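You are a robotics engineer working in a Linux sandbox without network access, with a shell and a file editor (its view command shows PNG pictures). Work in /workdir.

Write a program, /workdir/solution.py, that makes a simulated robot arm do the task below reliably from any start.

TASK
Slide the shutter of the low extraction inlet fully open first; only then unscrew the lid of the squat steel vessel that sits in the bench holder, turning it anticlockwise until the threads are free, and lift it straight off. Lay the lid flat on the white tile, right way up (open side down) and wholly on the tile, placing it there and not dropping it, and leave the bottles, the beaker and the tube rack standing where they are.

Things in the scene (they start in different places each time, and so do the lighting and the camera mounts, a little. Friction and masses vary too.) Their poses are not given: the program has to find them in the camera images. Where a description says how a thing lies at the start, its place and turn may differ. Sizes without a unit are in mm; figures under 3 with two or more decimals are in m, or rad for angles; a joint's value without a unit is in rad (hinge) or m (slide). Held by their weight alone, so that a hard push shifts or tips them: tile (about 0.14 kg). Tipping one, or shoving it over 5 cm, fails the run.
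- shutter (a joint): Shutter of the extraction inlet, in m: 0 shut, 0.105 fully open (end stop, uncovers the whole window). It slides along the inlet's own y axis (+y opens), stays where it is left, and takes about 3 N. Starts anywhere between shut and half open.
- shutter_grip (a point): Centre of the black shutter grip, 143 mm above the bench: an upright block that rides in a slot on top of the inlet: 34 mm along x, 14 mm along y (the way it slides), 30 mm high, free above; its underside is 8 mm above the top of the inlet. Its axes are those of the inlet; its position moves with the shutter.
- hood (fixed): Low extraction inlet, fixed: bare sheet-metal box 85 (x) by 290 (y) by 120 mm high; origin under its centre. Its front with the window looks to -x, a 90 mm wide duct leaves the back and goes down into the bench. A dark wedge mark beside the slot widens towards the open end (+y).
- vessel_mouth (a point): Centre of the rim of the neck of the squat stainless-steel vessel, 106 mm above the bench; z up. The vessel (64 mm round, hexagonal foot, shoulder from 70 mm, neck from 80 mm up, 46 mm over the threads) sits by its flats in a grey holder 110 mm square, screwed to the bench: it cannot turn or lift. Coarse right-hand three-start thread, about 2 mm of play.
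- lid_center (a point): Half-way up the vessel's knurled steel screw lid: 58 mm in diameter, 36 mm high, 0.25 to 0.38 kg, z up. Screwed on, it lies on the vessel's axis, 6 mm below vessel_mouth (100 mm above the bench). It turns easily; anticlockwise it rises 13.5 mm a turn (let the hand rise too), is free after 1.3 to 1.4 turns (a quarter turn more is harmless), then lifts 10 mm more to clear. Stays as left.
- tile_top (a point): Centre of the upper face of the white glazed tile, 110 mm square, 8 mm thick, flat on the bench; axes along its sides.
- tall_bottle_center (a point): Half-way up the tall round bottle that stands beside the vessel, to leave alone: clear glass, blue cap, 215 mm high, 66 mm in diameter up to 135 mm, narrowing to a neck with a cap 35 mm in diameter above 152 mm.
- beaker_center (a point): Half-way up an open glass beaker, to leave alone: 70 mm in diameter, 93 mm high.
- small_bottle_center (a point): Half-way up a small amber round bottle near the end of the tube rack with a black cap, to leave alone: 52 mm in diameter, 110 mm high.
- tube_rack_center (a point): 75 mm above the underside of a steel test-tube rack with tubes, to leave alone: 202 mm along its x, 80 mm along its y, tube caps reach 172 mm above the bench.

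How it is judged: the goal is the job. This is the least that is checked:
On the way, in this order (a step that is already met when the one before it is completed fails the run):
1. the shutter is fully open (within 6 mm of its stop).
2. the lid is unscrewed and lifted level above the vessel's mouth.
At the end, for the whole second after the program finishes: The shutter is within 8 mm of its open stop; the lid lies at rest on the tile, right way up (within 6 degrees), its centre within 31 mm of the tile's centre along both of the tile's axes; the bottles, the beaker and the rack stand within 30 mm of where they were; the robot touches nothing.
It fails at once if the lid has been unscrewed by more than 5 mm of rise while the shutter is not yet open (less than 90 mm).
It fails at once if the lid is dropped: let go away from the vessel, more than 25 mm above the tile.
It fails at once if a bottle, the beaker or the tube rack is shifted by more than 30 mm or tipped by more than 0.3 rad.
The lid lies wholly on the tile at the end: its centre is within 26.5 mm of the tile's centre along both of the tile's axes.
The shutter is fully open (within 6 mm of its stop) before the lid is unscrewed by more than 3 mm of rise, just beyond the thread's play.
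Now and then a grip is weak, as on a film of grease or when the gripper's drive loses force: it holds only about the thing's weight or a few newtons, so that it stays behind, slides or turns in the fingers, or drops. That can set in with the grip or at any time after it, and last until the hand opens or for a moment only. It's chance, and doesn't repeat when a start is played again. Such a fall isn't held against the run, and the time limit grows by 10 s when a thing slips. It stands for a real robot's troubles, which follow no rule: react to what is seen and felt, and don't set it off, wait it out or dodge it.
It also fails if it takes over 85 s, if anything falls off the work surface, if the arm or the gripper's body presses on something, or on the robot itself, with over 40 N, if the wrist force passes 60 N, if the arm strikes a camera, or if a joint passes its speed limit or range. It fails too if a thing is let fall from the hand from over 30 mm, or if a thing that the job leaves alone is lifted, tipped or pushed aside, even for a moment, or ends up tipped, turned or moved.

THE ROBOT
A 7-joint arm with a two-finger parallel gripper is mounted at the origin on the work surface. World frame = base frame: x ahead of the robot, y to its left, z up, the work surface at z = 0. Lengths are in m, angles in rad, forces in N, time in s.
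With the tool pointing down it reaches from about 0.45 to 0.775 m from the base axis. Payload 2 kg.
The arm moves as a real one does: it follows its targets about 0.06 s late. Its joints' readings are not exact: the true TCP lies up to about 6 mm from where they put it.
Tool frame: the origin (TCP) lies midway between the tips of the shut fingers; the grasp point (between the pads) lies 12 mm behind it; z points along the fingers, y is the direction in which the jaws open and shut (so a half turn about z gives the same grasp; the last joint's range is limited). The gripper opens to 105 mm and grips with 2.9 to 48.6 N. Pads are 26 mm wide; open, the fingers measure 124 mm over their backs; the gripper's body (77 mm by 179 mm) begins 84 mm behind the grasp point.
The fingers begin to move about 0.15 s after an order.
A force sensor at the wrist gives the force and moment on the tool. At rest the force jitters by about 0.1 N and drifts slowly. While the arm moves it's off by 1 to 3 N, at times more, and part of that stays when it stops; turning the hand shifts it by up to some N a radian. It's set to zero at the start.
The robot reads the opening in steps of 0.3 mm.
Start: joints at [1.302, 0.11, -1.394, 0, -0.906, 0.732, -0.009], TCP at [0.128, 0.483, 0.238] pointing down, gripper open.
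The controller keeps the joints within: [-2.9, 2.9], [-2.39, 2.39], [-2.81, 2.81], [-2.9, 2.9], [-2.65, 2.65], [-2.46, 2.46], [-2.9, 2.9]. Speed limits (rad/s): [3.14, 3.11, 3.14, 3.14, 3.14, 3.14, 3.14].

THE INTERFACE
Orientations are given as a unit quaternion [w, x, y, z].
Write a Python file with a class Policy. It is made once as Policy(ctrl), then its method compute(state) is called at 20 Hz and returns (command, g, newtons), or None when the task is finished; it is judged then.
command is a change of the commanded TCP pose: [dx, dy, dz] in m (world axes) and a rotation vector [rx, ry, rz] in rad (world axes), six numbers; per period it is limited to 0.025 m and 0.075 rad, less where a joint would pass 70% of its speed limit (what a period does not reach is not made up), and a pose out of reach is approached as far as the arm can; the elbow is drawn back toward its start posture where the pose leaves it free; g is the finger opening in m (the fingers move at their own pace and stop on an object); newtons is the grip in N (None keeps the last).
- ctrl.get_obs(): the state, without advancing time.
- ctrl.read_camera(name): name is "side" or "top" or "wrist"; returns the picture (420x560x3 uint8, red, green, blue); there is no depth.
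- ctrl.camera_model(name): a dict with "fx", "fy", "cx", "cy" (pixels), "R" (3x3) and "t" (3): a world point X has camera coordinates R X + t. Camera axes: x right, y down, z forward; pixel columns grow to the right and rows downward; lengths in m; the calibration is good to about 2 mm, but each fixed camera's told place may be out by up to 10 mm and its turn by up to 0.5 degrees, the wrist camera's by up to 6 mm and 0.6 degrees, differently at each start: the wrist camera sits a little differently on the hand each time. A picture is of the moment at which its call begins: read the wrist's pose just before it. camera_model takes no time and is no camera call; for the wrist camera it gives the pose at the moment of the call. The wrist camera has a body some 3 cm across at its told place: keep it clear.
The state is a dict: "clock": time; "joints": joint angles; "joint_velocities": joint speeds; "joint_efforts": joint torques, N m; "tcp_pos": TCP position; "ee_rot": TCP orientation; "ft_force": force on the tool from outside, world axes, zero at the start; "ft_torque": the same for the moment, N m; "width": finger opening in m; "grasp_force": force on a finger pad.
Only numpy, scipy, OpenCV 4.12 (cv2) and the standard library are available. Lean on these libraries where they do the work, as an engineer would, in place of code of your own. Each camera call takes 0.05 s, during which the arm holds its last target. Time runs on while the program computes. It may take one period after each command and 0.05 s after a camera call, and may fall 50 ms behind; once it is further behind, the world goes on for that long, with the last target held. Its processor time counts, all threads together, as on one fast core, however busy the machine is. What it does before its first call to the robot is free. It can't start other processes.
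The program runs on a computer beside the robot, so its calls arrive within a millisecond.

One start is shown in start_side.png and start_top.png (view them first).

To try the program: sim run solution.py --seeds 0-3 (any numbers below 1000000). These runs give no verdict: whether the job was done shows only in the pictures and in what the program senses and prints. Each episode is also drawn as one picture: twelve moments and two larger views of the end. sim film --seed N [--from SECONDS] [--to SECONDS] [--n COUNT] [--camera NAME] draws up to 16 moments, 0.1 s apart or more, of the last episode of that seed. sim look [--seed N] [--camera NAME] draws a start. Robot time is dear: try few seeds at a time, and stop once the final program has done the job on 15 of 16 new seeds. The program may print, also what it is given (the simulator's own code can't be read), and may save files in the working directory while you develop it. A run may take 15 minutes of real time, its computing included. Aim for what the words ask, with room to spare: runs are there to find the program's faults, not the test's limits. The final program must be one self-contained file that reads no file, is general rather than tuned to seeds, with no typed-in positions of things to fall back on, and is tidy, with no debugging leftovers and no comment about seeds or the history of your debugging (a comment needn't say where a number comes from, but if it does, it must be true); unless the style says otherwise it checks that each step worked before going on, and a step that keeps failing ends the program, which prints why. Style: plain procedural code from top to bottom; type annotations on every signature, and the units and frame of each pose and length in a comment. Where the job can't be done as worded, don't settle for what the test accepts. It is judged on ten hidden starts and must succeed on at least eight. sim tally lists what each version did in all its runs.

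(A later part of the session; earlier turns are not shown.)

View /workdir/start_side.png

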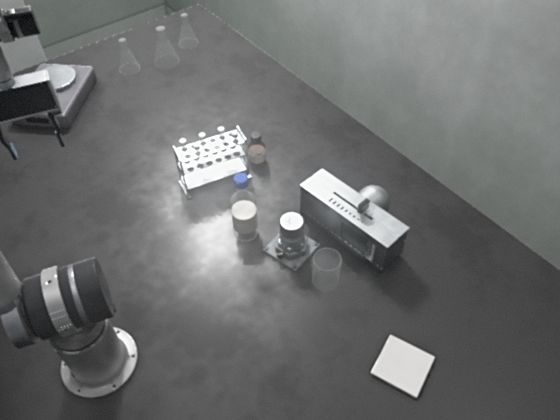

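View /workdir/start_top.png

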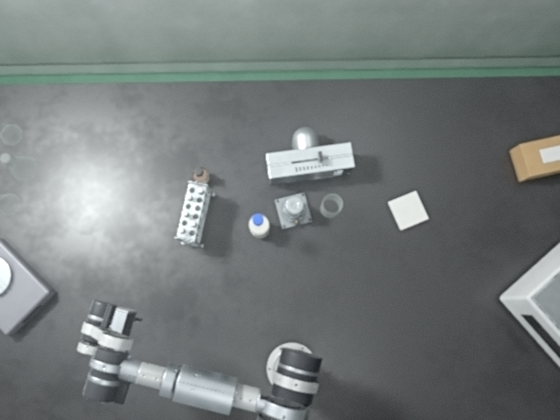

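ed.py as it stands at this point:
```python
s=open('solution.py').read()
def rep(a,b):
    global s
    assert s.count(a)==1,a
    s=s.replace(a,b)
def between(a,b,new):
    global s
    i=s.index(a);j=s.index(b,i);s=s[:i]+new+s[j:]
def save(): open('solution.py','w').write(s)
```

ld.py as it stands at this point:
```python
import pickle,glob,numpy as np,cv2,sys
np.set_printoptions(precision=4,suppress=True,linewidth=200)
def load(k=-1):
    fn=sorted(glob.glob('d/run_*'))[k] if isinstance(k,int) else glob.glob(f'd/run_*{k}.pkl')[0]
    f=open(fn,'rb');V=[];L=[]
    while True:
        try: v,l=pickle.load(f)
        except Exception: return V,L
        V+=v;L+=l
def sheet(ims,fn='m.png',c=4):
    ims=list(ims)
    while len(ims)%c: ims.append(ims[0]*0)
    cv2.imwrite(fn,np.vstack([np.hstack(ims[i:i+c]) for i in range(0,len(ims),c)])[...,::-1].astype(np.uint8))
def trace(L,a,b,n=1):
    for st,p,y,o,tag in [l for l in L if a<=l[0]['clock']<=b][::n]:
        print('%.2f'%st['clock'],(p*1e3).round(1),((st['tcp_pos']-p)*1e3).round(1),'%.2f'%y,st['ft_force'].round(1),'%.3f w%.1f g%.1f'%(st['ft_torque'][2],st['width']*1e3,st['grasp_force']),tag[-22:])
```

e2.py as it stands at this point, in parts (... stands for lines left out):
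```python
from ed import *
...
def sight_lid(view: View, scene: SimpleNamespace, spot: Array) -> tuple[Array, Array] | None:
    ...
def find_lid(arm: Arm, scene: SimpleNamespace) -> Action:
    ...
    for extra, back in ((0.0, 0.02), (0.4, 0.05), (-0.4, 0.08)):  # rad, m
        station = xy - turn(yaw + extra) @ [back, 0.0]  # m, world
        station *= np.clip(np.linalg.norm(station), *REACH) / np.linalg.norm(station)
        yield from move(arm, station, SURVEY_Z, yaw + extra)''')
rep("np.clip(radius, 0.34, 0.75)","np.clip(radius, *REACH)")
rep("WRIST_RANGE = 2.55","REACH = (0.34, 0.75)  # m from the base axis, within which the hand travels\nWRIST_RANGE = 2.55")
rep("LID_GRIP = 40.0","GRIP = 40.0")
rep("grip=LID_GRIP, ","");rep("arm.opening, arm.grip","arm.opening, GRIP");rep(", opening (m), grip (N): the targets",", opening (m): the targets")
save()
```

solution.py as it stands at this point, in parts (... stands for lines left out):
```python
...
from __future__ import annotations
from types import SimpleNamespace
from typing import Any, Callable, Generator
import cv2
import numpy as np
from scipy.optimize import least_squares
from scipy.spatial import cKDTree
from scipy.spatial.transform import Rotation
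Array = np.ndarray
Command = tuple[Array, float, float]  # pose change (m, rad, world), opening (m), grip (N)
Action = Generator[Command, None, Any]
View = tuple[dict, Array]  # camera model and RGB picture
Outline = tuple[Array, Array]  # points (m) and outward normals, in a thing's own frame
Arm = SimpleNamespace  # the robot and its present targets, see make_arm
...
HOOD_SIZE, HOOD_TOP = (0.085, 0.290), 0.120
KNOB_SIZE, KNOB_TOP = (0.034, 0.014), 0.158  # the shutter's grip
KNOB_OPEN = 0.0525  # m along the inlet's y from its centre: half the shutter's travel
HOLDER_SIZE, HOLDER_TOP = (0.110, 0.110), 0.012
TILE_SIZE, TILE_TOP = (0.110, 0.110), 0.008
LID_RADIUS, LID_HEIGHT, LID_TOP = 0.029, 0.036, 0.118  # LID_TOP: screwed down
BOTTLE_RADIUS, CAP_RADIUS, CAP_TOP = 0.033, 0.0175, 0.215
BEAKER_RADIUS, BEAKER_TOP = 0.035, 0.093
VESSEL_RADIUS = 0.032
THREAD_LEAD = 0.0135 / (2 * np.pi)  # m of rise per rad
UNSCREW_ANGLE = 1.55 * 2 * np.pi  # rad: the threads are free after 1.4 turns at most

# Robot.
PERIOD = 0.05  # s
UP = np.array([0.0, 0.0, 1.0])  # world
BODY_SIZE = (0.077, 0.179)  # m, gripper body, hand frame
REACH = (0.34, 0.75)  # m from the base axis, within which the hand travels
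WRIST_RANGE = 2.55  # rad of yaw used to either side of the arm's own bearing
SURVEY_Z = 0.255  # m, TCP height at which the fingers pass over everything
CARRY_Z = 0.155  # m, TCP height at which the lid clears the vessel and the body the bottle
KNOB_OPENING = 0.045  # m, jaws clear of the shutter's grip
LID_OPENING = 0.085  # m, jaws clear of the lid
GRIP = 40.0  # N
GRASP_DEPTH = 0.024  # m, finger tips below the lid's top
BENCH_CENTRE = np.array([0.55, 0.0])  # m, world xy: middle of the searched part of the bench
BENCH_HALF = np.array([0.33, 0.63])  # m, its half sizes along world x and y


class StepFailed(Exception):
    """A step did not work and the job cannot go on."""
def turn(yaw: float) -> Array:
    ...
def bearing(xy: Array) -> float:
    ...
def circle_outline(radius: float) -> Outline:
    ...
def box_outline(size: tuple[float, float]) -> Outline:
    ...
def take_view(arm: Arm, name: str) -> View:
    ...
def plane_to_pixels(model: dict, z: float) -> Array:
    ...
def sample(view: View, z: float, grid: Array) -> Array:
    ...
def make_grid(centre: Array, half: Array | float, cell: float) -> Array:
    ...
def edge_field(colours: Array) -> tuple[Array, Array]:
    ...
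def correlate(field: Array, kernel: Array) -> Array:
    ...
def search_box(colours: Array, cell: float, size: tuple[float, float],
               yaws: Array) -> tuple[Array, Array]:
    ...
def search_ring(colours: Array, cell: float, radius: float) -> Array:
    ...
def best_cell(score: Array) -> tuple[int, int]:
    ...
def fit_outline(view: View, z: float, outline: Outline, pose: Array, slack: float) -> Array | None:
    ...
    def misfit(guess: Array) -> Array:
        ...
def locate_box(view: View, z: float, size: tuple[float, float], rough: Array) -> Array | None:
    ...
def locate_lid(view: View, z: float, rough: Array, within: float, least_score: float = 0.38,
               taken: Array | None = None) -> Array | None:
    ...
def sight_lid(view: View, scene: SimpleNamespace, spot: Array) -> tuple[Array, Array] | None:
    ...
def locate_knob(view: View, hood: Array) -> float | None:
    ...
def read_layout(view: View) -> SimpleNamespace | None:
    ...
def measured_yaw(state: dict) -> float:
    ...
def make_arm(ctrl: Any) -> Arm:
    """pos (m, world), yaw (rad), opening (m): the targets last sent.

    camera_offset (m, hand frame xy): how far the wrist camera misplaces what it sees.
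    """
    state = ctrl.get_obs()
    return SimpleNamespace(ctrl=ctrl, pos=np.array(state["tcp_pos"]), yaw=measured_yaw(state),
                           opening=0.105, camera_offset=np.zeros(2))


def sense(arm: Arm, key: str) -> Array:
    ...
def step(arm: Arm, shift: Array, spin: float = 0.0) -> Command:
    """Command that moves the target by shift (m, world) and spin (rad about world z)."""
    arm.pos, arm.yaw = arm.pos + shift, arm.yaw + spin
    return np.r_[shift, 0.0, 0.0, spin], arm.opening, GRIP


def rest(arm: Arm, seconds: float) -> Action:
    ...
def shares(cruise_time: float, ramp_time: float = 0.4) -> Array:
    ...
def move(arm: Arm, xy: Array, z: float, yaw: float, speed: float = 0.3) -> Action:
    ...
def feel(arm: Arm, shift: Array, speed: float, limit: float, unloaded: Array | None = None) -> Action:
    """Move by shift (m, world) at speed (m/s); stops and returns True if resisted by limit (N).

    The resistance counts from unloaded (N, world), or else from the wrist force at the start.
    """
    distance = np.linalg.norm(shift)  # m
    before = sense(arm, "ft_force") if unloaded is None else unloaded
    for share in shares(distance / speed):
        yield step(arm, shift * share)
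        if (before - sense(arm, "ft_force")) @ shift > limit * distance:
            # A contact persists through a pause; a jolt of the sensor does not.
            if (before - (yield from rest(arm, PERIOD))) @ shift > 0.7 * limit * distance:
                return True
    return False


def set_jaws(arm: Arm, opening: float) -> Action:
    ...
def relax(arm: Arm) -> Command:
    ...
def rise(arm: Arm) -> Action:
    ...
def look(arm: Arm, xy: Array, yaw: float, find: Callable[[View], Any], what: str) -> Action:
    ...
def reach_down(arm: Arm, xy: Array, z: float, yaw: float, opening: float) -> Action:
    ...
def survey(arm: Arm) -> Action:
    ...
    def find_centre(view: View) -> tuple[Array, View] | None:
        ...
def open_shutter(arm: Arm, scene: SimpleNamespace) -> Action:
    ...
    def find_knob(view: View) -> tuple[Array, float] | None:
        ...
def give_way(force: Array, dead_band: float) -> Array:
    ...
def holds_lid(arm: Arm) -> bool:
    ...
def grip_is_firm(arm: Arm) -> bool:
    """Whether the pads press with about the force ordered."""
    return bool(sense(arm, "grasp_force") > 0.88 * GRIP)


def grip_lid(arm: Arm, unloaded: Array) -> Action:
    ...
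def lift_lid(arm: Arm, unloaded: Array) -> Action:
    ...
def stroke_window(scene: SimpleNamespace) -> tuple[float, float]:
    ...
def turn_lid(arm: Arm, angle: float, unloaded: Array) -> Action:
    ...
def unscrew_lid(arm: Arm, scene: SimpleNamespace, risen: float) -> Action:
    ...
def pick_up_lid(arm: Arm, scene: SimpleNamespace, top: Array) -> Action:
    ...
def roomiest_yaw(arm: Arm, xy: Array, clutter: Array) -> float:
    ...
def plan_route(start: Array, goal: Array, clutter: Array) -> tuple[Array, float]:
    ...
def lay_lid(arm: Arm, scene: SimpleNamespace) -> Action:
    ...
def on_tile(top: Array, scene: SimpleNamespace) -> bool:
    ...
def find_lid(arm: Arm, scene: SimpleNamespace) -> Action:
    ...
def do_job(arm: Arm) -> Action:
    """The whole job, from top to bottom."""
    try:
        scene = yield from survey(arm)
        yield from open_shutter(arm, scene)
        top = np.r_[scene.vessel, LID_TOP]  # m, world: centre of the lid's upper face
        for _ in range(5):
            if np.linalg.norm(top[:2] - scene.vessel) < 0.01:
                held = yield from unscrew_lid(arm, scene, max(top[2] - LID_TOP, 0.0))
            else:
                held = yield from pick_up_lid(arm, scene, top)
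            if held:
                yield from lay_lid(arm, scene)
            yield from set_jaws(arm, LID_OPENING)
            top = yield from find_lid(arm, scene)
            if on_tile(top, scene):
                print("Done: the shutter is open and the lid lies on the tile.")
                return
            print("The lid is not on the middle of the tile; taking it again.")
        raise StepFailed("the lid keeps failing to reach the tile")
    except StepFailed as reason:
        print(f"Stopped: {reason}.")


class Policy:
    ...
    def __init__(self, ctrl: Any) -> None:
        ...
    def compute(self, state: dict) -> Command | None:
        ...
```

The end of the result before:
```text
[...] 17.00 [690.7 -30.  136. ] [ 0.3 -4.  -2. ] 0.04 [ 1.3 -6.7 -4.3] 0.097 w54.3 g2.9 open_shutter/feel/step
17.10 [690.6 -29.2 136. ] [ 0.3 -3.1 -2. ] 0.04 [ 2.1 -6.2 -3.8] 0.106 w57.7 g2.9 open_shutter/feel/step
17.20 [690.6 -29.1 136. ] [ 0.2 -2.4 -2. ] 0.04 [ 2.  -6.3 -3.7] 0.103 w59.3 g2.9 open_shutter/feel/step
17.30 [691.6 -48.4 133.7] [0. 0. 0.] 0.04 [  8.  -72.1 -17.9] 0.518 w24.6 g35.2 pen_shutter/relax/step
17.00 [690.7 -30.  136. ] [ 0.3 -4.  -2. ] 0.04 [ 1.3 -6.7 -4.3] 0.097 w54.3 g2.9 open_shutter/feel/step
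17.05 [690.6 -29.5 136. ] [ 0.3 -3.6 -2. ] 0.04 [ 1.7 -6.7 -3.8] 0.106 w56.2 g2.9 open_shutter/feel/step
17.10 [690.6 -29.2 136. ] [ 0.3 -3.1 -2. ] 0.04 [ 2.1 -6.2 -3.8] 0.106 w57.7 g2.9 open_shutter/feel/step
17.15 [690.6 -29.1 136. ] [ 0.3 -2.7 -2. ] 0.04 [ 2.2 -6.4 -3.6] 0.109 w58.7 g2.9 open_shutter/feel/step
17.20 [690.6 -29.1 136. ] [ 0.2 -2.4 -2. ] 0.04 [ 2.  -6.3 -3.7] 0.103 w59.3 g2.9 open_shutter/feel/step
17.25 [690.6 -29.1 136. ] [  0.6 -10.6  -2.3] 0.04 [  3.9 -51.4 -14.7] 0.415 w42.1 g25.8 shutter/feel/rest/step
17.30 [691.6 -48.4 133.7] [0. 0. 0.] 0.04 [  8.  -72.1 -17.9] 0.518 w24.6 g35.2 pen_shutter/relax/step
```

```bash
cd /workdir; cat > e5.py <<'E'
from ed import *
rep("GRIP = 40.0  # N\n","KNOB_GRIP, LID_GRIP = 15.0, 40.0  # N\n")
rep("0.88 * GRIP","0.88 * arm.grip")
rep("arm.opening, GRIP","arm.opening, arm.grip")
rep("opening=0.105, ","opening=0.105, grip=KNOB_GRIP, ")
rep(", opening (m): the targets",", opening (m), grip (N): the targets")
rep("        top = np.r_[scene.vessel, LID_TOP]","        arm.grip = LID_GRIP\n        top = np.r_[scene.vessel, LID_TOP]")
rep('''at the start.
    """
    distance = np.linalg.norm(shift)  # m
''','''at the start.
    Weak jaws give way before the force builds up, so shut jaws being prised apart count too.
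    """
    distance, width = np.linalg.norm(shift), sense(arm, "width")  # m
''')
rep('''        yield step(arm, shift * share)
''','''        yield step(arm, shift * share)
        if arm.opening == 0.0 and sense(arm, "width") > width + 0.003:
            return True
''')
save()
E
python3 e5.py; . ./inj.sh; inj 43 "('open_shutter/feel',0,70,'weak')"; inj 44 "('turn_lid',75,145,'slip')"; python3 -m pyflakes solution.py; awk 'length>110' solution.py; sed -n '/-- motion/,$p' solution.py
```

```text
seed 43: ran (48.16 s, 0.76 s of it while the program computed)
  peaks (forces smoothed over 0.04 s; joint_speed as a share of its limit): {'wrist_N': 19.47, 'joint_speed': 0.46}
  printed:
    d/run_1799219154236.pkl
    Done: the shutter is open and the lid lies on the tile.
seed 43 drawn, picture: /workdir/pics/film_38_43.png
1 run
seed 44: ran (71.75 s, 1.05 s of it while the program computed)
  peaks (forces smoothed over 0.04 s; joint_speed as a share of its limit): {'wrist_N': 23.6, 'joint_speed': 0.49}
  printed:
    d/run_1799219210610.pkl
    The lid is not free yet.
    The lid is not on the middle of the tile; taking it again.
    The lid is not free yet.
    The lid is not on the middle of the tile; taking it again.
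    Done: the shutter is open and the lid lies on the tile.
seed 44 drawn, picture: /workdir/pics/film_39_44.png
1 run
    speed = np.convolve(np.ones(int(cruise_time / PERIOD) + 1), np.hanning(round(ramp_time / PERIOD) + 2)[1:-1])
# ------------------------------------------------------------------ motion

def measured_yaw(state: dict) -> float:
    """The tool's yaw (rad, within a half turn of zero) from the robot's state."""
    return bearing(-Rotation.from_quat(np.roll(state["ee_rot"], -1)).as_matrix()[:, 0])


def make_arm(ctrl: Any) -> Arm:
    """pos (m, world), yaw (rad), opening (m), grip (N): the targets last sent.

    camera_offset (m, hand frame xy): how far the wrist camera misplaces what it sees.
    """
    state = ctrl.get_obs()
    return SimpleNamespace(ctrl=ctrl, pos=np.array(state["tcp_pos"]), yaw=measured_yaw(state),
                           opening=0.105, grip=KNOB_GRIP, camera_offset=np.zeros(2))


def sense(arm: Arm, key: str) -> Array:
    """One entry of the robot's present state."""
    return np.array(arm.ctrl.get_obs()[key])


def step(arm: Arm, shift: Array, spin: float = 0.0) -> Command:
    """Command that moves the target by shift (m, world) and spin (rad about world z)."""
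    arm.pos, arm.yaw = arm.pos + shift, arm.yaw + spin
    return np.r_[shift, 0.0, 0.0, spin], arm.opening, arm.grip


def rest(arm: Arm, seconds: float) -> Action:
    """Hold still; returns the wrist force (N, world) at the end of the rest."""
    forces = []
    for _ in range(round(seconds / PERIOD)):
        yield step(arm, np.zeros(3))
        forces.append(sense(arm, "ft_force"))
    return np.mean(forces[-3:], axis=0)


def shares(cruise_time: float, ramp_time: float = 0.4) -> Array:
    """Share of a move to make in each period, easing in and out of a cruise (times in s)."""
    speed = np.convolve(np.ones(int(cruise_time / PERIOD) + 1), np.hanning(round(ramp_time / PERIOD) + 2)[1:-1])
    return speed / speed.sum()


def move(arm: Arm, xy: Array, z: float, yaw: float, speed: float = 0.3) -> Action:
    """Take the TCP straight to xy, z (m, world) and yaw (rad) at speed (m/s), through free space."""
    goal = np.r_[xy, z]  # m, world
    for _ in range(3):
        shift, spin = goal - arm.pos, yaw - arm.yaw
        wrist_spin = spin - bearing(goal) + bearing(arm.pos)
        for share in shares(max(np.linalg.norm(shift) / speed, abs(spin) / 1.45, abs(wrist_spin) / 1.6)):
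            yield step(arm, shift * share, spin * share)
        yield from rest(arm, 0.2)
        lag = bearing(turn(measured_yaw(arm.ctrl.get_obs()) - yaw)[:, 0])
        if np.linalg.norm(sense(arm, "tcp_pos") - goal) < 0.007 and abs(lag) < 0.03:
            return
        arm.pos, arm.yaw = sense(arm, "tcp_pos"), yaw + lag
    raise StepFailed(f"the arm cannot reach {goal.round(3)}")


def feel(arm: Arm, shift: Array, speed: float, limit: float, unloaded: Array | None = None) -> Action:
    """Move by shift (m, world) at speed (m/s); stops and returns True if resisted by limit (N).

    The resistance counts from unloaded (N, world), or else from the wrist force at the start.
    Weak jaws give way before the force builds up, so shut jaws being prised apart count too.
    """
    distance, width = np.linalg.norm(shift), sense(arm, "width")  # m
    before = sense(arm, "ft_force") if unloaded is None else unloaded
    for share in shares(distance / speed):
        yield step(arm, shift * share)
        if arm.opening == 0.0 and sense(arm, "width") > width + 0.003:
            return True
        if (before - sense(arm, "ft_force")) @ shift > limit * distance:
            # A contact persists through a pause; a jolt of the sensor does not.
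            if (before - (yield from rest(arm, PERIOD))) @ shift > 0.7 * limit * distance:
                return True
    return False


def set_jaws(arm: Arm, opening: float) -> Action:
    """Order an opening (m) and wait until the fingers stop; returns the opening reached (m)."""
    arm.opening = opening
    yield from rest(arm, 0.25)
    for _ in range(15):
        width = sense(arm, "width")
        yield from rest(arm, 0.1)
        if abs(sense(arm, "width") - width) < 0.0007:
            break
    return float(sense(arm, "width"))


def relax(arm: Arm) -> Command:
    """Command that brings the target back to where the hand is, so that it stops pulling."""
    return step(arm, sense(arm, "tcp_pos") - arm.pos)


def rise(arm: Arm) -> Action:
    """Go straight up to the survey height, if below it."""
    if arm.pos[2] < SURVEY_Z - 0.02:
        yield from move(arm, arm.pos[:2], SURVEY_Z, arm.yaw)


def look(arm: Arm, xy: Array, yaw: float, find: Callable[[View], Any], what: str) -> Action:
    """Hover near xy (m, world) and return what find sees, trying other viewpoints if needed."""
    yield from rise(arm)
    arm.opening = 0.105
    # Standing back keeps the thing clear of the fingers in the picture.
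    for extra, back in ((0.0, 0.02), (0.4, 0.05), (-0.4, 0.08)):  # rad, m
        station = xy - turn(yaw + extra) @ [back, 0.0]  # m, world
        station *= np.clip(np.linalg.norm(station), *REACH) / np.linalg.norm(station)
        yield from move(arm, station, SURVEY_Z, yaw + extra)
        found = find(take_view(arm, "wrist"))
        if found is not None:
            return found
    raise StepFailed(f"the wrist camera does not find the {what}")


def reach_down(arm: Arm, xy: Array, z: float, yaw: float, opening: float) -> Action:
    """Lower the jaws, at opening (m), to xy, z (m, world) and yaw (rad); returns False if blocked."""
    arm.opening = opening
    yield from move(arm, xy, arm.pos[2], yaw)
    yield from move(arm, xy, z + 0.04, yaw)
    remainder = np.r_[xy - sense(arm, "tcp_pos")[:2], z - arm.pos[2]]  # m, world
    if (yield from feel(arm, remainder, 0.04, 8.0)):
        print("The fingers met something on the way down.")
        yield relax(arm)
        return False
    yield from rest(arm, 0.15)
    return True


# ------------------------------------------------------------------ the job

def survey(arm: Arm) -> Action:
    """Find everything and calibrate the wrist camera; returns the layout (see read_layout)."""
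    for name in ("top", "side"):
        scene = read_layout(take_view(arm, name))
        if scene is not None:
            break
    else:
        raise StepFailed("the fixed cameras do not show the inlet, vessel, bottle and tile")

    def find_centre(view: View) -> tuple[Array, View] | None:
        centre = locate_lid(view, LID_TOP, scene.vessel, 0.04, 0.3)
        return None if centre is None else (centre, view)

    # The camera's offset turns with the hand while the lid stays put, which tells the two apart.
    rows, centres, views = [], [], []
    for yaw in (1.4, 0.0, -1.4):
        centre, view = yield from look(arm, scene.vessel, yaw, find_centre, "lid")
        rows.append(np.hstack([np.eye(2), turn(arm.yaw)]))
        centres.append(centre)
        views.append(view)
    solution = np.linalg.lstsq(np.vstack(rows), np.hstack(centres), rcond=None)[0]
    misfit = abs(np.vstack(rows) @ solution - np.hstack(centres)).max()  # m
    if misfit > 0.003:
        raise StepFailed("the views of the lid disagree about where it is")
    correction = solution[:2] - scene.vessel  # m, world: the fixed camera's error
    scene.vessel, arm.camera_offset = solution[:2], solution[2:]
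    scene.bottle = scene.bottle + correction

    cell = 0.0015  # m
    grid = make_grid(np.zeros(2), 0.25, cell)  # m, world axes, from the vessel
    score = sum(search_ring(sample(view, BEAKER_TOP, grid + centre), cell, BEAKER_RADIUS)
                for view, centre in zip(views, centres))
    for other in (scene.vessel, scene.bottle):
        score *= np.linalg.norm(grid + scene.vessel - other, axis=2) > 0.075
    beaker = scene.vessel + grid[best_cell(score)]  # m, world
    scene.hood[:2] += correction
    # The bottle reaches up to where the fingers flare, so it gets a wider berth.
    scene.clutter = np.vstack([scene.clutter + correction,
                               scene.hood[:2] + box_outline(HOOD_SIZE)[0] @ turn(scene.hood[2]).T,
                               scene.bottle, scene.bottle + circle_outline(BOTTLE_RADIUS + 0.015)[0],
                               beaker, beaker + circle_outline(BEAKER_RADIUS)[0]])

    scene.tile = yield from look(arm, scene.tile[:2], bearing(scene.tile),
                                 lambda view: locate_box(view, TILE_TOP, TILE_SIZE, scene.tile), "tile")
    return scene


def open_shutter(arm: Arm, scene: SimpleNamespace) -> Action:
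    """Slide the shutter to its stop, until the grip is seen there."""
    def find_knob(view: View) -> tuple[Array, float] | None:
        hood = locate_box(view, HOOD_TOP, HOOD_SIZE, scene.hood)
        knob = None if hood is None else locate_knob(view, hood)
        return None if knob is None else (hood, knob)

    hood, knob = yield from look(arm, scene.hood[:2], scene.hood[2], find_knob, "shutter")
    for _ in range(3):
        along = turn(hood[2])[:, 1]  # world xy direction that opens
        arrived = yield from reach_down(arm, hood[:2] + knob * along, KNOB_TOP - 0.022, hood[2], KNOB_OPENING)
        stopped = False
        if arrived and (yield from set_jaws(arm, 0.0)) > KNOB_SIZE[1] / 2:
            run_up = max(KNOB_OPEN - knob - 0.004, 0.001)  # m
            stopped = yield from feel(arm, np.r_[along * run_up, 0.0], 0.07, 14.0)
            if not stopped:
                stopped = yield from feel(arm, np.r_[along * 0.03, 0.0], 0.02, 8.0)
            yield relax(arm)
        yield from set_jaws(arm, KNOB_OPENING)
        hood, knob = yield from look(arm, hood[:2] + KNOB_OPEN * along, hood[2], find_knob, "shutter")
        if KNOB_OPEN - knob < (0.004 if stopped else 0.002):
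            return
        print("The shutter is not at its stop yet; sliding it again.")
    raise StepFailed("the shutter does not open fully")


def give_way(force: Array, dead_band: float) -> Array:
    """Shift (m, world) for one period that eases the part of a force (N) beyond dead_band (N)."""
    return np.clip((force - np.clip(force, -dead_band, dead_band)) * 5e-5, -0.0006, 0.0006)


def holds_lid(arm: Arm) -> bool:
    """Whether the jaws stand a lid's width apart."""
    return bool(abs(sense(arm, "width") - 2 * LID_RADIUS) < 0.005)


def grip_is_firm(arm: Arm) -> bool:
    """Whether the pads press with about the force ordered."""
    return bool(sense(arm, "grasp_force") > 0.88 * arm.grip)


def grip_lid(arm: Arm, unloaded: Array) -> Action:
    """Close on the lid and centre on it; returns whether it is held firmly.

    unloaded: the wrist force (N, world) of the empty hand.
    """
    for _ in range(3):
        yield from set_jaws(arm, 0.0)
        for _ in range(5):
            yield step(arm, give_way(sense(arm, "ft_force") - unloaded, 1.0))
        if not holds_lid(arm):
            return False
        if grip_is_firm(arm):
            return True
        print("The grip on the lid is weak; gripping again.")
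        yield from set_jaws(arm, LID_OPENING)
    return False


def lift_lid(arm: Arm, unloaded: Array) -> Action:
    """Lift the held lid straight to the carrying height; returns whether it came, firmly held.

    unloaded: the wrist force (N, world) of the empty hand.
    """
    seat = sense(arm, "tcp_pos")[2]  # m, TCP height with the lid resting
    for _ in range(3):
        if grip_is_firm(arm) and (yield from feel(arm, UP * 0.015, 0.012, 8.0, unloaded)):
            print("The lid is not free yet.")
            yield relax(arm)
            return False
        if grip_is_firm(arm):
            yield from move(arm, arm.pos[:2], max(CARRY_Z, seat + 0.03), arm.yaw, 0.12)
        if grip_is_firm(arm) or not holds_lid(arm):
            return holds_lid(arm)
        print("The grip has weakened; setting the lid down to grip it again.")
        yield from feel(arm, -UP * max(arm.pos[2] - seat + 0.004, 0.001), 0.03, 4.0)
        yield relax(arm)
        yield from set_jaws(arm, LID_OPENING)
        if not (yield from grip_lid(arm, unloaded)):
            break
    return False


def stroke_window(scene: SimpleNamespace) -> tuple[float, float]:
    """Middle yaw and width (rad) of the sector in which the hand can turn on the lid."""
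    to_bottle = scene.bottle - scene.vessel  # m, world
    distance, keep_off = np.linalg.norm(to_bottle), CAP_RADIUS + 0.005  # m
    if distance > np.hypot(*BODY_SIZE) / 2 + keep_off:
        return bearing(scene.vessel), 2 * WRIST_RANGE
    # The body's ends would sweep the bottle's cap, so a flat side has to keep facing it.
    facing = to_bottle if to_bottle @ scene.vessel > 0 else -to_bottle
    return bearing(facing), 2 * np.arccos((BODY_SIZE[0] / 2 + keep_off) / distance)


def turn_lid(arm: Arm, angle: float, unloaded: Array) -> Action:
    """Turn the held lid anticlockwise by angle (rad), rising with it; unloaded is in N, world."""
    for share in shares(angle / 1.45):
        shift = give_way(sense(arm, "ft_force") - unloaded, 3.0)
        yield step(arm, shift + UP * THREAD_LEAD * angle * share, angle * share)
        if not holds_lid(arm):
            return


def unscrew_lid(arm: Arm, scene: SimpleNamespace, risen: float) -> Action:
    """Unscrew the lid, already up by risen (m), and lift it off; returns whether it came off."""
    middle, widest = stroke_window(scene)
    angle = max(UNSCREW_ANGLE - risen / THREAD_LEAD, np.pi / 2)
    count = int(np.ceil(angle / widest))
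    stroke = angle / count  # rad
    for k in range(count):
        z = LID_TOP + risen + k * stroke * THREAD_LEAD - GRASP_DEPTH  # m, TCP height
        if k == 0:
            if not (yield from reach_down(arm, scene.vessel, z, middle - stroke / 2, LID_OPENING)):
                return False
        else:
            yield relax(arm)
            yield from set_jaws(arm, LID_OPENING)
            yield from move(arm, scene.vessel, z, middle - stroke / 2)
        unloaded = yield from rest(arm, 0.1)
        if not (yield from grip_lid(arm, unloaded)):
            return False
        yield from turn_lid(arm, stroke, unloaded)
        if not holds_lid(arm):
            return False
    return (yield from lift_lid(arm, unloaded))


def pick_up_lid(arm: Arm, scene: SimpleNamespace, top: Array) -> Action:
    """Lift the loose lid whose top's centre is at top (m, world); returns whether it is held."""
    clutter = np.vstack([scene.clutter, scene.vessel + circle_outline(VESSEL_RADIUS)[0]])
    z = max(top[2], LID_HEIGHT) - GRASP_DEPTH + 0.002  # m, TCP height
    if not (yield from reach_down(arm, top[:2], z, roomiest_yaw(arm, top[:2], clutter), LID_OPENING)):
        return False
    unloaded = yield from rest(arm, 0.1)
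    return (yield from grip_lid(arm, unloaded)) and (yield from lift_lid(arm, unloaded))


def roomiest_yaw(arm: Arm, xy: Array, clutter: Array) -> float:
    """Yaw (rad) that keeps the gripper's body at xy (m, world) clear of clutter (world xy, m)."""
    yaws = bearing(xy) + np.linspace(-WRIST_RANGE, WRIST_RANGE, 61)
    tree, body = cKDTree(clutter), box_outline(BODY_SIZE)[0]
    room = np.array([tree.query(xy + body @ turn(yaw).T)[0].min() for yaw in yaws])  # m
    if room.max() < 0.008:
        raise StepFailed(f"there is no room for the hand at {xy.round(3)}")
    return float(yaws[np.argmax(np.minimum(room, 0.05) - 0.002 * abs(yaws - arm.yaw))])


def plan_route(start: Array, goal: Array, clutter: Array) -> tuple[Array, float]:
    """A short curve (world xy, m) round the clutter, and its least distance (m) from it."""
    u = np.linspace(0, 1, 50)[:, None]
    chord = goal - start  # m, world
    aside = turn(bearing(chord))[:, 1]
    bulges = np.linspace(-0.3, 0.3, 25)  # m
    routes = np.array([start + u * u * (3 - 2 * u) * chord + 3 * u * (1 - u) * (a * (1 - u) + b * u) * aside
                       for a in bulges for b in bulges])
    room = cKDTree(clutter).query(routes)[0]  # m
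    radius = np.linalg.norm(routes, axis=2)  # m from the base axis
    length = np.linalg.norm(np.diff(routes, axis=1), axis=2).sum(axis=1)  # m
    crowding = np.clip(0.07 - room, 0, None)  # m
    overreach = abs(radius - np.clip(radius, *REACH)).max(axis=1)  # m
    best = np.argmin(length + 10 * crowding.max(axis=1) + 20 * crowding.mean(axis=1) + 50 * overreach)
    return routes[best], float(room[best].min())


def lay_lid(arm: Arm, scene: SimpleNamespace) -> Action:
    """Carry the lid round the glassware and lower it until it touches the tile, or is lost."""
    route, room = plan_route(arm.pos[:2], scene.tile[:2], scene.clutter)
    spin = roomiest_yaw(arm, scene.tile[:2], scene.clutter) - arm.yaw
    way = np.r_[0, np.cumsum(np.linalg.norm(np.diff(route, axis=0), axis=1))]  # m along the route
    if room < 0.042:
        yield from rise(arm)
    parts = shares(max(way[-1] / 0.25, abs(spin) / 1.1), 0.6)
    for share, gone in zip(parts, np.cumsum(parts) * way[-1]):
        xy = [np.interp(gone, way, axis) for axis in route.T]
        yield step(arm, np.r_[xy - arm.pos[:2], 0.0], spin * share)
        if not holds_lid(arm):
            print("The lid has slipped out of the hand.")
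            return
    yield from move(arm, scene.tile[:2], TILE_TOP + LID_HEIGHT + 0.004, arm.yaw, 0.15)
    if holds_lid(arm):
        touched = yield from feel(arm, -UP * 0.052, 0.025, 5.0)
        if not touched and holds_lid(arm):
            raise StepFailed("the lid meets no tile, so it is not let go")
        yield relax(arm)


def on_tile(top: Array, scene: SimpleNamespace) -> bool:
    """Whether a lid whose top's centre is at top (m, world) lies well inside the tile's edges."""
    return bool(abs((top[:2] - scene.tile[:2]) @ turn(scene.tile[2])).max() < 0.018)


def find_lid(arm: Arm, scene: SimpleNamespace) -> Action:
    """Look for the lid round the place below the hand; returns the centre of its top (m, world)."""
    spot = sense(arm, "tcp_pos")[:2]  # m, world
    twist = np.clip(arm.yaw - bearing(spot), -2.0, 2.0)  # rad
    eye, top = yield from look(arm, spot, bearing(spot) + twist,
                               lambda view: sight_lid(view, scene, spot), "lid right way up")
    if on_tile(top, scene):
        return top
    # A second line of sight, from the other side, gives the height.
    other_eye, other_top = yield from look(arm, top[:2], bearing(top) - np.copysign(1.5, twist),
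                                           lambda view: sight_lid(view, scene, top[:2]), "lid right way up")
    rays = np.column_stack([top - eye, other_eye - other_top])
    lengths = np.linalg.lstsq(rays, other_eye - eye, rcond=None)[0]
    return eye + lengths[0] * (top - eye)


def do_job(arm: Arm) -> Action:
    """The whole job, from top to bottom."""
    try:
        scene = yield from survey(arm)
        yield from open_shutter(arm, scene)
        arm.grip = LID_GRIP
        top = np.r_[scene.vessel, LID_TOP]  # m, world: centre of the lid's upper face
        for _ in range(5):
            if np.linalg.norm(top[:2] - scene.vessel) < 0.01:
                held = yield from unscrew_lid(arm, scene, max(top[2] - LID_TOP, 0.0))
            else:
                held = yield from pick_up_lid(arm, scene, top)
            if held:
                yield from lay_lid(arm, scene)
            yield from set_jaws(arm, LID_OPENING)
            top = yield from find_lid(arm, scene)
            if on_tile(top, scene):
                print("Done: the shutter is open and the lid lies on the tile.")
                return
            print("The lid is not on the middle of the tile; taking it again.")
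        raise StepFailed("the lid keeps failing to reach the tile")
    except StepFailed as reason:
        print(f"Stopped: {reason}.")


class Policy:
    """Hands the script's commands to the robot, one per period."""

    def __init__(self, ctrl: Any) -> None:
        cv2.setNumThreads(1)
        self.script = do_job(make_arm(ctrl))

    def compute(self, state: dict) -> Command | None:
        return next(self.script, None)
```

```bash
cd /workdir; python3 -c "
from ld import *
import itertools
V,L=load()
for w,g in itertools.groupby(L,lambda l:'/'.join(l[-1].split('/')[:2])):
    g=list(g)
    if g[0][0]['clock']>22: print(w,round(g[0][0]['clock'],1),g[0][0]['tcp_pos'],g[-1][0]['tcp_pos'],round(g[0][2],2),round(g[-1][2],2),g[-1][0]['ft_force'].round(1))
"
```

```text
unscrew_lid/rest 23.4 [0.5229 0.0731 0.0944] [0.523  0.073  0.0944] -2.3 -2.3 [-0.4 -0.6  0.2]
unscrew_lid/grip_lid 23.6 [0.523  0.073  0.0944] [0.5234 0.0725 0.0944] -2.3 -2.3 [-0.8 -0.3  0.7]
unscrew_lid/turn_lid 24.2 [0.5234 0.0725 0.0944] [0.5226 0.0716 0.105 ] -2.29 2.57 [ 0.8 -0.   0.3]
unscrew_lid/relax 28.0 [0.5224 0.0716 0.1051] [0.5224 0.0716 0.1051] 2.57 2.57 [ 0.7 -0.6 -1.5]
unscrew_lid/set_jaws 28.1 [0.5219 0.0716 0.1052] [0.522  0.0712 0.1057] 2.57 2.57 [-0.4 -0.2 -0.4]
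unscrew_lid/move 28.6 [0.5222 0.0711 0.1057] [0.5226 0.0711 0.1053] 2.57 -2.3 [-0.2 -0.5 -0. ]
unscrew_lid/rest 32.5 [0.5226 0.0711 0.1053] [0.5226 0.0711 0.1053] -2.3 -2.3 [ 0.  -0.4  0. ]
unscrew_lid/grip_lid 32.6 [0.5226 0.0711 0.1053] [0.5218 0.0733 0.1049] -2.3 -2.3 [-0.  -1.5  0.1]
unscrew_lid/turn_lid 33.4 [0.5218 0.0733 0.1049] [0.5218 0.0735 0.1117] -2.29 2.57 [-0.5 -0.6 -0.1]
unscrew_lid/lift_lid 37.1 [0.5218 0.0735 0.1118] [0.5213 0.0734 0.1132] 2.57 2.57 [  2.    0.2 -16.3]
set_jaws/rest 37.4 [0.5213 0.0734 0.1133] [0.5221 0.074  0.1151] 2.57 2.57 [ 0.  -0.6 -0.2]
find_lid/look 38.0 [0.522  0.074  0.1151] [0.5197 0.0907 0.2555] 2.57 -1.36 [ 0.6 -0.9  0.1]
unscrew_lid/reach_down 43.0 [0.5188 0.0917 0.2557] [0.522  0.0731 0.1079] -1.36 -1.58 [-0.2 -0.6  0.2]
unscrew_lid/rest 46.2 [0.522  0.0731 0.1079] [0.522  0.0731 0.1079] -1.58 -1.58 [-0.2 -0.6  0.2]
unscrew_lid/grip_lid 46.3 [0.522  0.0731 0.1079] [0.522  0.0731 0.1079] -1.58 -1.58 [ 0.1 -0.7  0.5]
unscrew_lid/turn_lid 47.0 [0.522  0.0731 0.1079] [0.5226 0.0727 0.1155] -1.58 1.86 [ 0.2 -1.3  1.3]
unscrew_lid/lift_lid 49.8 [0.5224 0.0727 0.1156] [0.5205 0.0724 0.1169] 1.86 1.86 [  2.3  -0.5 -16.9]
set_jaws/rest 50.0 [0.5205 0.0724 0.1169] [0.5219 0.0726 0.1198] 1.86 1.86 [-0.  -0.3 -0.1]
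find_lid/look 50.5 [0.5219 0.0726 0.1198] [0.5181 0.089  0.2556] 1.86 -1.36 [ 0.4 -0.2  0. ]
unscrew_lid/reach_down 55.1 [0.5172 0.0897 0.2557] [0.5215 0.073  0.1146] -1.36 -0.65 [ 0.1 -0.8 -0.1]
unscrew_lid/rest 58.6 [0.5215 0.073  0.1146] [0.5215 0.073  0.1146] -0.65 -0.65 [ 0.1 -0.7 -0.2]
unscrew_lid/grip_lid 58.8 [0.5215 0.073  0.1146] [0.5217 0.0732 0.1146] -0.65 -0.65 [-0.1 -1.2  0.1]
unscrew_lid/turn_lid 59.5 [0.5217 0.0732 0.1146] [0.5212 0.0724 0.118 ] -0.64 0.92 [-0.9 -2.4  2.5]
unscrew_lid/lift_lid 60.9 [0.5212 0.0725 0.118 ] [0.5217 0.0727 0.1567] 0.92 0.92 [-0.1 -0.  -3. ]
lay_lid/step 63.2 [0.5217 0.0729 0.1567] [0.4731 0.3817 0.1552] 0.92 0.93 [ 0.1 -0.9 -2.6]
lay_lid/move 65.2 [0.4726 0.3813 0.1556] [0.4711 0.3801 0.0477] 0.93 0.93 [ 0.3  0.  -3. ]
lay_lid/feel 66.5 [0.4711 0.3801 0.0477] [0.4722 0.3794 0.0229] 0.93 0.93 [-3.8 -1.3 18.2]
lay_lid/relax 67.8 [0.4722 0.3794 0.0229] [0.4722 0.3794 0.0229] 0.93 0.93 [-4.3 -1.6 17.6]
set_jaws/rest 67.8 [0.4722 0.3794 0.0229] [0.4722 0.3794 0.0225] 0.93 0.93 [ 0.1 -0.3 -0.3]
find_lid/look 68.4 [0.4722 0.3794 0.0225] [0.4603 0.3628 0.257 ] 0.93 0.93 [ 0.3 -0.4 -0.4]
```

```bash
cd /workdir; cat > e6.py <<'E'
from ed import *
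rep('''    angle = max(UNSCREW_ANGLE - risen / THREAD_LEAD, np.pi / 2)
    count = int(np.ceil(angle / widest))
    stroke = angle / count  # rad
''','''    needed = max(FREE_ANGLE - max(risen - THREAD_PLAY, 0.0) / THREAD_LEAD, SPARE_ANGLE)  # rad
    count = int(np.ceil(needed / widest))
    stroke = min((needed + SPARE_ANGLE) / count, widest)  # rad
''')
between("UNSCREW_ANGLE =","\n# Robot",'''THREAD_PLAY = 0.002
FREE_ANGLE = 1.4 * 2 * np.pi  # rad after which the threads are free, at most
SPARE_ANGLE = 0.15 * 2 * np.pi  # rad turned beyond that
''')
rep("-UP * 0.052, 0.025","-UP * 0.052, 0.018")
rep('''    speed = np.convolve(np.ones(int(cruise_time / PERIOD) + 1), np.hanning(round(ramp_time / PERIOD) + 2)[1:-1])
''','''    ramp = np.hanning(round(ramp_time / PERIOD) + 2)[1:-1]
    speed = np.convolve(np.ones(int(cruise_time / PERIOD) + 1), ramp)
''')
save()
E
python3 e6.py; . ./inj.sh; inj 44 "('turn_lid',75,145,'slip')"; sim run solution.py --seeds 1000-1007 | grep -v printed
python3 -c "
from ld import *; from solution import *
d=pickle.load(open(glob.glob('d/start*')[0],'rb'))
for s in range(10,34):
    a,b=[read_layout(({k:np.array(v) for k,v in d[c][0].items()},cv2.imread(f'L/{c}_{s}.png')[...,::-1].copy())) for c in('top','side')]
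    print(s,None if b is None else [round(float(np.linalg.norm(getattr(a,k)[:2]-getattr(b,k)[:2])),3) for k in('hood','tile','vessel','bottle')],end='; ')
"
```

```text
seed 44: ran (61.32 s, 0.92 s of it while the program computed)
  peaks (forces smoothed over 0.04 s; joint_speed as a share of its limit): {'wrist_N': 21.79, 'joint_speed': 0.49}
  printed:
    d/run_1799219314938.pkl
    The lid is not free yet.
    The lid is not on the middle of the tile; taking it again.
    Done: the shutter is open and the lid lies on the tile.
seed 44 drawn, picture: /workdir/pics/film_40_44.png
1 run
seed 1000: ran (48.8 s, 0.9 s of it while the program computed)
  peaks (forces smoothed over 0.04 s; joint_speed as a share of its limit): {'wrist_N': 19.82, 'joint_speed': 0.46}
    Done: the shutter is open and the lid lies on the tile.
seed 1001: ran (50.38 s, 0.82 s of it while the program computed)
  peaks (forces smoothed over 0.04 s; joint_speed as a share of its limit): {'wrist_N': 18.45, 'joint_speed': 0.48}
    Done: the shutter is open and the lid lies on the tile.
seed 1002: ran (49.11 s, 0.81 s of it while the program computed)
  peaks (forces smoothed over 0.04 s; joint_speed as a share of its limit): {'wrist_N': 22.06, 'joint_speed': 0.47}
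    The grip on the lid is weak; gripping again.
    Done: the shutter is open and the lid lies on the tile.
seed 1003: ran (48.05 s, 0.8 s of it while the program computed)
  peaks (forces smoothed over 0.04 s; joint_speed as a share of its limit): {'wrist_N': 21.57, 'joint_speed': 0.45}
    Done: the shutter is open and the lid lies on the tile.
seed 1004: ran (49.45 s, 1.25 s of it while the program computed)
  peaks (forces smoothed over 0.04 s; joint_speed as a share of its limit): {'wrist_N': 21.82, 'joint_speed': 0.46}
    Done: the shutter is open and the lid lies on the tile.
seed 1005: ran (51.35 s, 1.2 s of it while the program computed)
  peaks (forces smoothed over 0.04 s; joint_speed as a share of its limit): {'wrist_N': 17.17, 'joint_speed': 0.46}
    The grip has weakened; setting the lid down to grip it again.
    Done: the shutter is open and the lid lies on the tile.
seed 1006: ran (48.78 s, 0.88 s of it while the program computed)
  peaks (forces smoothed over 0.04 s; joint_speed as a share of its limit): {'wrist_N': 16.01, 'joint_speed': 0.46}
    Done: the shutter is open and the lid lies on the tile.
seed 1007: ran (50.69 s, 1.49 s of it while the program computed)
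  peaks (forces smoothed over 0.04 s; joint_speed as a share of its limit): {'wrist_N': 17.76, 'joint_speed': 0.46}
    The grip on the lid is weak; gripping again.
    Done: the shutter is open and the lid lies on the tile.
seed 1000 drawn, picture: /workdir/pics/film_48_1000.png
seed 1001 drawn, picture: /workdir/pics/film_48_1001.png
seed 1002 drawn, picture: /workdir/pics/film_48_1002.png
seed 1003 drawn, picture: /workdir/pics/film_48_1003.png
seed 1004 drawn, picture: /workdir/pics/film_48_1004.png
seed 1005 drawn, picture: /workdir/pics/film_48_1005.png
seed 1006 drawn, picture: /workdir/pics/film_48_1006.png
seed 1007 drawn, picture: /workdir/pics/film_48_1007.png
8 run
10 None; 11 [0.016, 0.034, 0.226, 0.012]; 12 None; 13 None; 14 [0.036, 0.024, 0.028, 0.035]; 15 None; 16 [0.045, 0.051, 0.038, 0.028]; 17 [0.028, 0.019, 0.027, 0.028]; 18 None; 19 [0.048, 0.052, 0.034, 0.049]; 20 [0.03, 0.034, 0.033, 0.036]; 21 None; 22 None; 23 None; 24 None; 25 None; 26 [0.025, 0.003, 0.019, 0.032]; 27 [0.027, 0.012, 0.018, 0.021]; 28 None; 29 [0.015, 0.0, 0.254, 0.019]; 30 [0.038, 0.03, 0.035, 0.045]; 31 [0.021, 0.025, 0.019, 0.024]; 32 None; 33 None;
```

```bash
cd /workdir; sim run solution.py --seeds 1008-1015 | grep -v "printed\|drawn"; python3 -c "
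from ld import *
ims=[cv2.imread(glob.glob(f'pics/film_*_{s}.png')[0])[675:,:,::-1] for s in range(1000,1016)]
sheet([np.hstack([i[80:330,200:380],i[80:330,740:1080]]) for i in ims],c=4)"; sim tally | tail -8
```

View /workdir/m.png

```text
seed 1008: ran (49.59 s, 1.19 s of it while the program computed)
  peaks (forces smoothed over 0.04 s; joint_speed as a share of its limit): {'wrist_N': 18.49, 'joint_speed': 0.48}
    Done: the shutter is open and the lid lies on the tile.
seed 1009: ran (48.93 s, 1.18 s of it while the program computed)
  peaks (forces smoothed over 0.04 s; joint_speed as a share of its limit): {'wrist_N': 17.93, 'joint_speed': 0.47}
    Done: the shutter is open and the lid lies on the tile.
seed 1010: ran (50.29 s, 1.04 s of it while the program computed)
  peaks (forces smoothed over 0.04 s; joint_speed as a share of its limit): {'wrist_N': 22.0, 'joint_speed': 0.46}
    Done: the shutter is open and the lid lies on the tile.
seed 1011: ran (50.72 s, 1.22 s of it while the program computed)
  peaks (forces smoothed over 0.04 s; joint_speed as a share of its limit): {'wrist_N': 22.72, 'joint_speed': 0.46}
    Done: the shutter is open and the lid lies on the tile.
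seed 1012: ran (49.0 s, 0.75 s of it while the program computed)
  peaks (forces smoothed over 0.04 s; joint_speed as a share of its limit): {'wrist_N': 13.95, 'joint_speed': 0.45}
    Done: the shutter is open and the lid lies on the tile.
seed 1013: ran (50.05 s, 1.1 s of it while the program computed)
  peaks (forces smoothed over 0.04 s; joint_speed as a share of its limit): {'wrist_N': 22.35, 'joint_speed': 0.46}
    Done: the shutter is open and the lid lies on the tile.
seed 1014: ran (49.72 s, 1.12 s of it while the program computed)
  peaks (forces smoothed over 0.04 s; joint_speed as a share of its limit): {'wrist_N': 22.69, 'joint_speed': 0.46}
    The grip on the lid is weak; gripping again.
    Done: the shutter is open and the lid lies on the tile.
seed 1015: ran (50.31 s, 1.21 s of it while the program computed)
  peaks (forces smoothed over 0.04 s; joint_speed as a share of its limit): {'wrist_N': 14.27, 'joint_speed': 0.45}
    Done: the shutter is open and the lid lies on the tile.
8 run
version 16, dev_40.py: 1 runs, on seeds 40; peak wrist force 20 N, highest fall 0 mm, largest shift of a thing to be left alone 0 mm
version 17, dev_41.py: 1 runs, on seeds 41; peak wrist force 19 N, highest fall 0 mm, largest shift of a thing to be left alone 0 mm
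version 18, dev_42.py: 1 runs, on seeds 42; peak wrist force 15 N, highest fall 108 mm, largest shift of a thing to be left alone 0 mm
version 19, dev_43.py: 1 runs, on seeds 43; peak wrist force 62 N, highest fall 0 mm, largest shift of a thing to be left alone 0 mm
version 20, dev_43.py: 1 runs, on seeds 43; peak wrist force 20 N, highest fall 0 mm, largest shift of a thing to be left alone 0 mm
version 21, dev_44.py: 1 runs, on seeds 44; peak wrist force 24 N, highest fall 0 mm, largest shift of a thing to be left alone 0 mm
version 22, dev_44.py: 1 runs, on seeds 44; peak wrist force 22 N, highest fall 0 mm, largest shift of a thing to be left alone 0 mm
version 23, solution.py as it stands: 16 runs, on seeds 1000-1015; peak wrist force 23 N, highest fall 0 mm, largest shift of a thing to be left alone 0 mm
```

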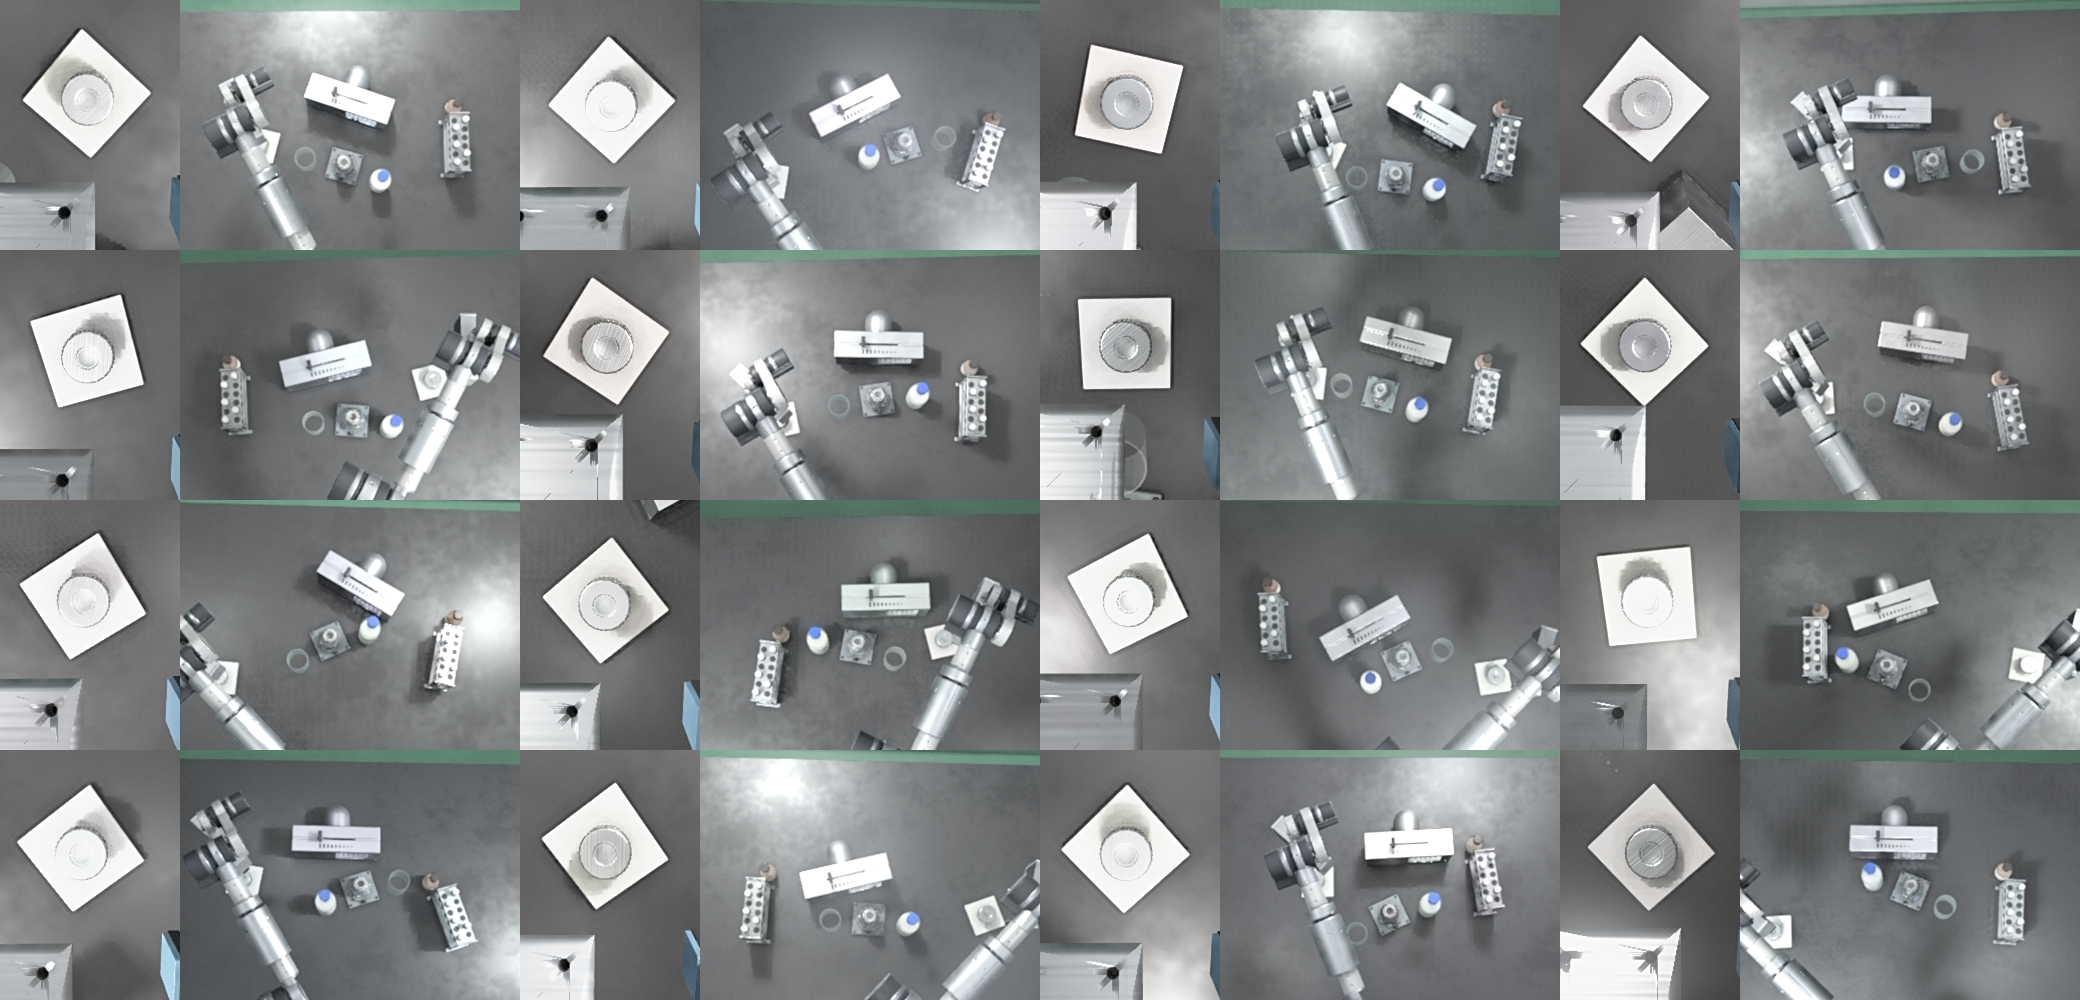

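```bash
cd /workdir; sim tally | cut -c1-170; grep -n -i "DEV\b\|seed\|pickle\|open(" solution.py; sed -n 1,58p solution.py; rm -rf dev*.py e[1-6].py ed.py t[1-3].py probe.py vis.py show.py inj.* wrap.txt ld.py m.png m2.png d L __pycache__; ls
```

```text
versions 1-11: 18 runs
version 12, dev_20.py: 1 runs, on seeds 20; peak wrist force 19 N, highest fall 8 mm, largest shift of a thing to be left alone 0 mm
version 13, dev_14.py: 1 runs, on seeds 14; peak wrist force 18 N, highest fall 48 mm, largest shift of a thing to be left alone 0 mm
version 14, dev_n.py: 1 runs, on seeds 21; peak wrist force 23 N, highest fall 0 mm, largest shift of a thing to be left alone 0 mm
version 15, dev.py: 12 runs, on seeds 22-33; peak wrist force 23 N, highest fall 0 mm, largest shift of a thing to be left alone 0 mm
version 16, dev_40.py: 1 runs, on seeds 40; peak wrist force 20 N, highest fall 0 mm, largest shift of a thing to be left alone 0 mm
version 17, dev_41.py: 1 runs, on seeds 41; peak wrist force 19 N, highest fall 0 mm, largest shift of a thing to be left alone 0 mm
version 18, dev_42.py: 1 runs, on seeds 42; peak wrist force 15 N, highest fall 108 mm, largest shift of a thing to be left alone 0 mm
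version 19, dev_43.py: 1 runs, on seeds 43; peak wrist force 62 N, highest fall 0 mm, largest shift of a thing to be left alone 0 mm
version 20, dev_43.py: 1 runs, on seeds 43; peak wrist force 20 N, highest fall 0 mm, largest shift of a thing to be left alone 0 mm
version 21, dev_44.py: 1 runs, on seeds 44; peak wrist force 24 N, highest fall 0 mm, largest shift of a thing to be left alone 0 mm
version 22, dev_44.py: 1 runs, on seeds 44; peak wrist force 22 N, highest fall 0 mm, largest shift of a thing to be left alone 0 mm
version 23, solution.py as it stands: 16 runs, on seeds 1000-1015; peak wrist force 23 N, highest fall 0 mm, largest shift of a thing to be left alone 0 mm
"""Open the inlet's shutter, then unscrew the vessel's lid and lay it on the tile.

Lengths are in m, angles in rad, forces in N and times in s. Positions are in the world
(base) frame unless a comment says otherwise. The tool always points down; its "yaw" is its
turn about world z, zero when the jaws open along world y with the wrist camera on the +x side.
The "hand frame" is the world frame turned by that yaw.

Each action is a generator that yields one command per control period; do_job is the script.
"""
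from __future__ import annotations

from types import SimpleNamespace
from typing import Any, Callable, Generator

import cv2
import numpy as np
from scipy.optimize import least_squares
from scipy.spatial import cKDTree
from scipy.spatial.transform import Rotation

Array = np.ndarray
Command = tuple[Array, float, float]  # pose change (m, rad, world), opening (m), grip (N)
Action = Generator[Command, None, Any]
View = tuple[dict, Array]  # camera model and RGB picture
Outline = tuple[Array, Array]  # points (m) and outward normals, in a thing's own frame
Arm = SimpleNamespace  # the robot and its present targets, see make_arm

# Things: sizes in m, heights in m above the bench.
HOOD_SIZE, HOOD_TOP = (0.085, 0.290), 0.120
KNOB_SIZE, KNOB_TOP = (0.034, 0.014), 0.158  # the shutter's grip
KNOB_OPEN = 0.0525  # m along the inlet's y from its centre: half the shutter's travel
HOLDER_SIZE, HOLDER_TOP = (0.110, 0.110), 0.012
TILE_SIZE, TILE_TOP = (0.110, 0.110), 0.008
LID_RADIUS, LID_HEIGHT, LID_TOP = 0.029, 0.036, 0.118  # LID_TOP: screwed down
BOTTLE_RADIUS, CAP_RADIUS, CAP_TOP = 0.033, 0.0175, 0.215
BEAKER_RADIUS, BEAKER_TOP = 0.035, 0.093
VESSEL_RADIUS = 0.032
THREAD_LEAD = 0.0135 / (2 * np.pi)  # m of rise per rad
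THREAD_PLAY = 0.002
FREE_ANGLE = 1.4 * 2 * np.pi  # rad after which the threads are free, at most
SPARE_ANGLE = 0.15 * 2 * np.pi  # rad turned beyond that

# Robot.
PERIOD = 0.05  # s
UP = np.array([0.0, 0.0, 1.0])  # world
BODY_SIZE = (0.077, 0.179)  # m, gripper body, hand frame
REACH = (0.34, 0.75)  # m from the base axis, within which the hand travels
WRIST_RANGE = 2.55  # rad of yaw used to either side of the arm's own bearing
SURVEY_Z = 0.255  # m, TCP height at which the fingers pass over everything
CARRY_Z = 0.155  # m, TCP height at which the lid clears the vessel and the body the bottle
KNOB_OPENING = 0.045  # m, jaws clear of the shutter's grip
LID_OPENING = 0.085  # m, jaws clear of the lid
KNOB_GRIP, LID_GRIP = 15.0, 40.0  # N
GRASP_DEPTH = 0.024  # m, finger tips below the lid's top
BENCH_CENTRE = np.array([0.55, 0.0])  # m, world xy: middle of the searched part of the bench
BENCH_HALF = np.array([0.33, 0.63])  # m, its half sizes along world x and y


pics
solution.py
start_side.png
start_top.png
```

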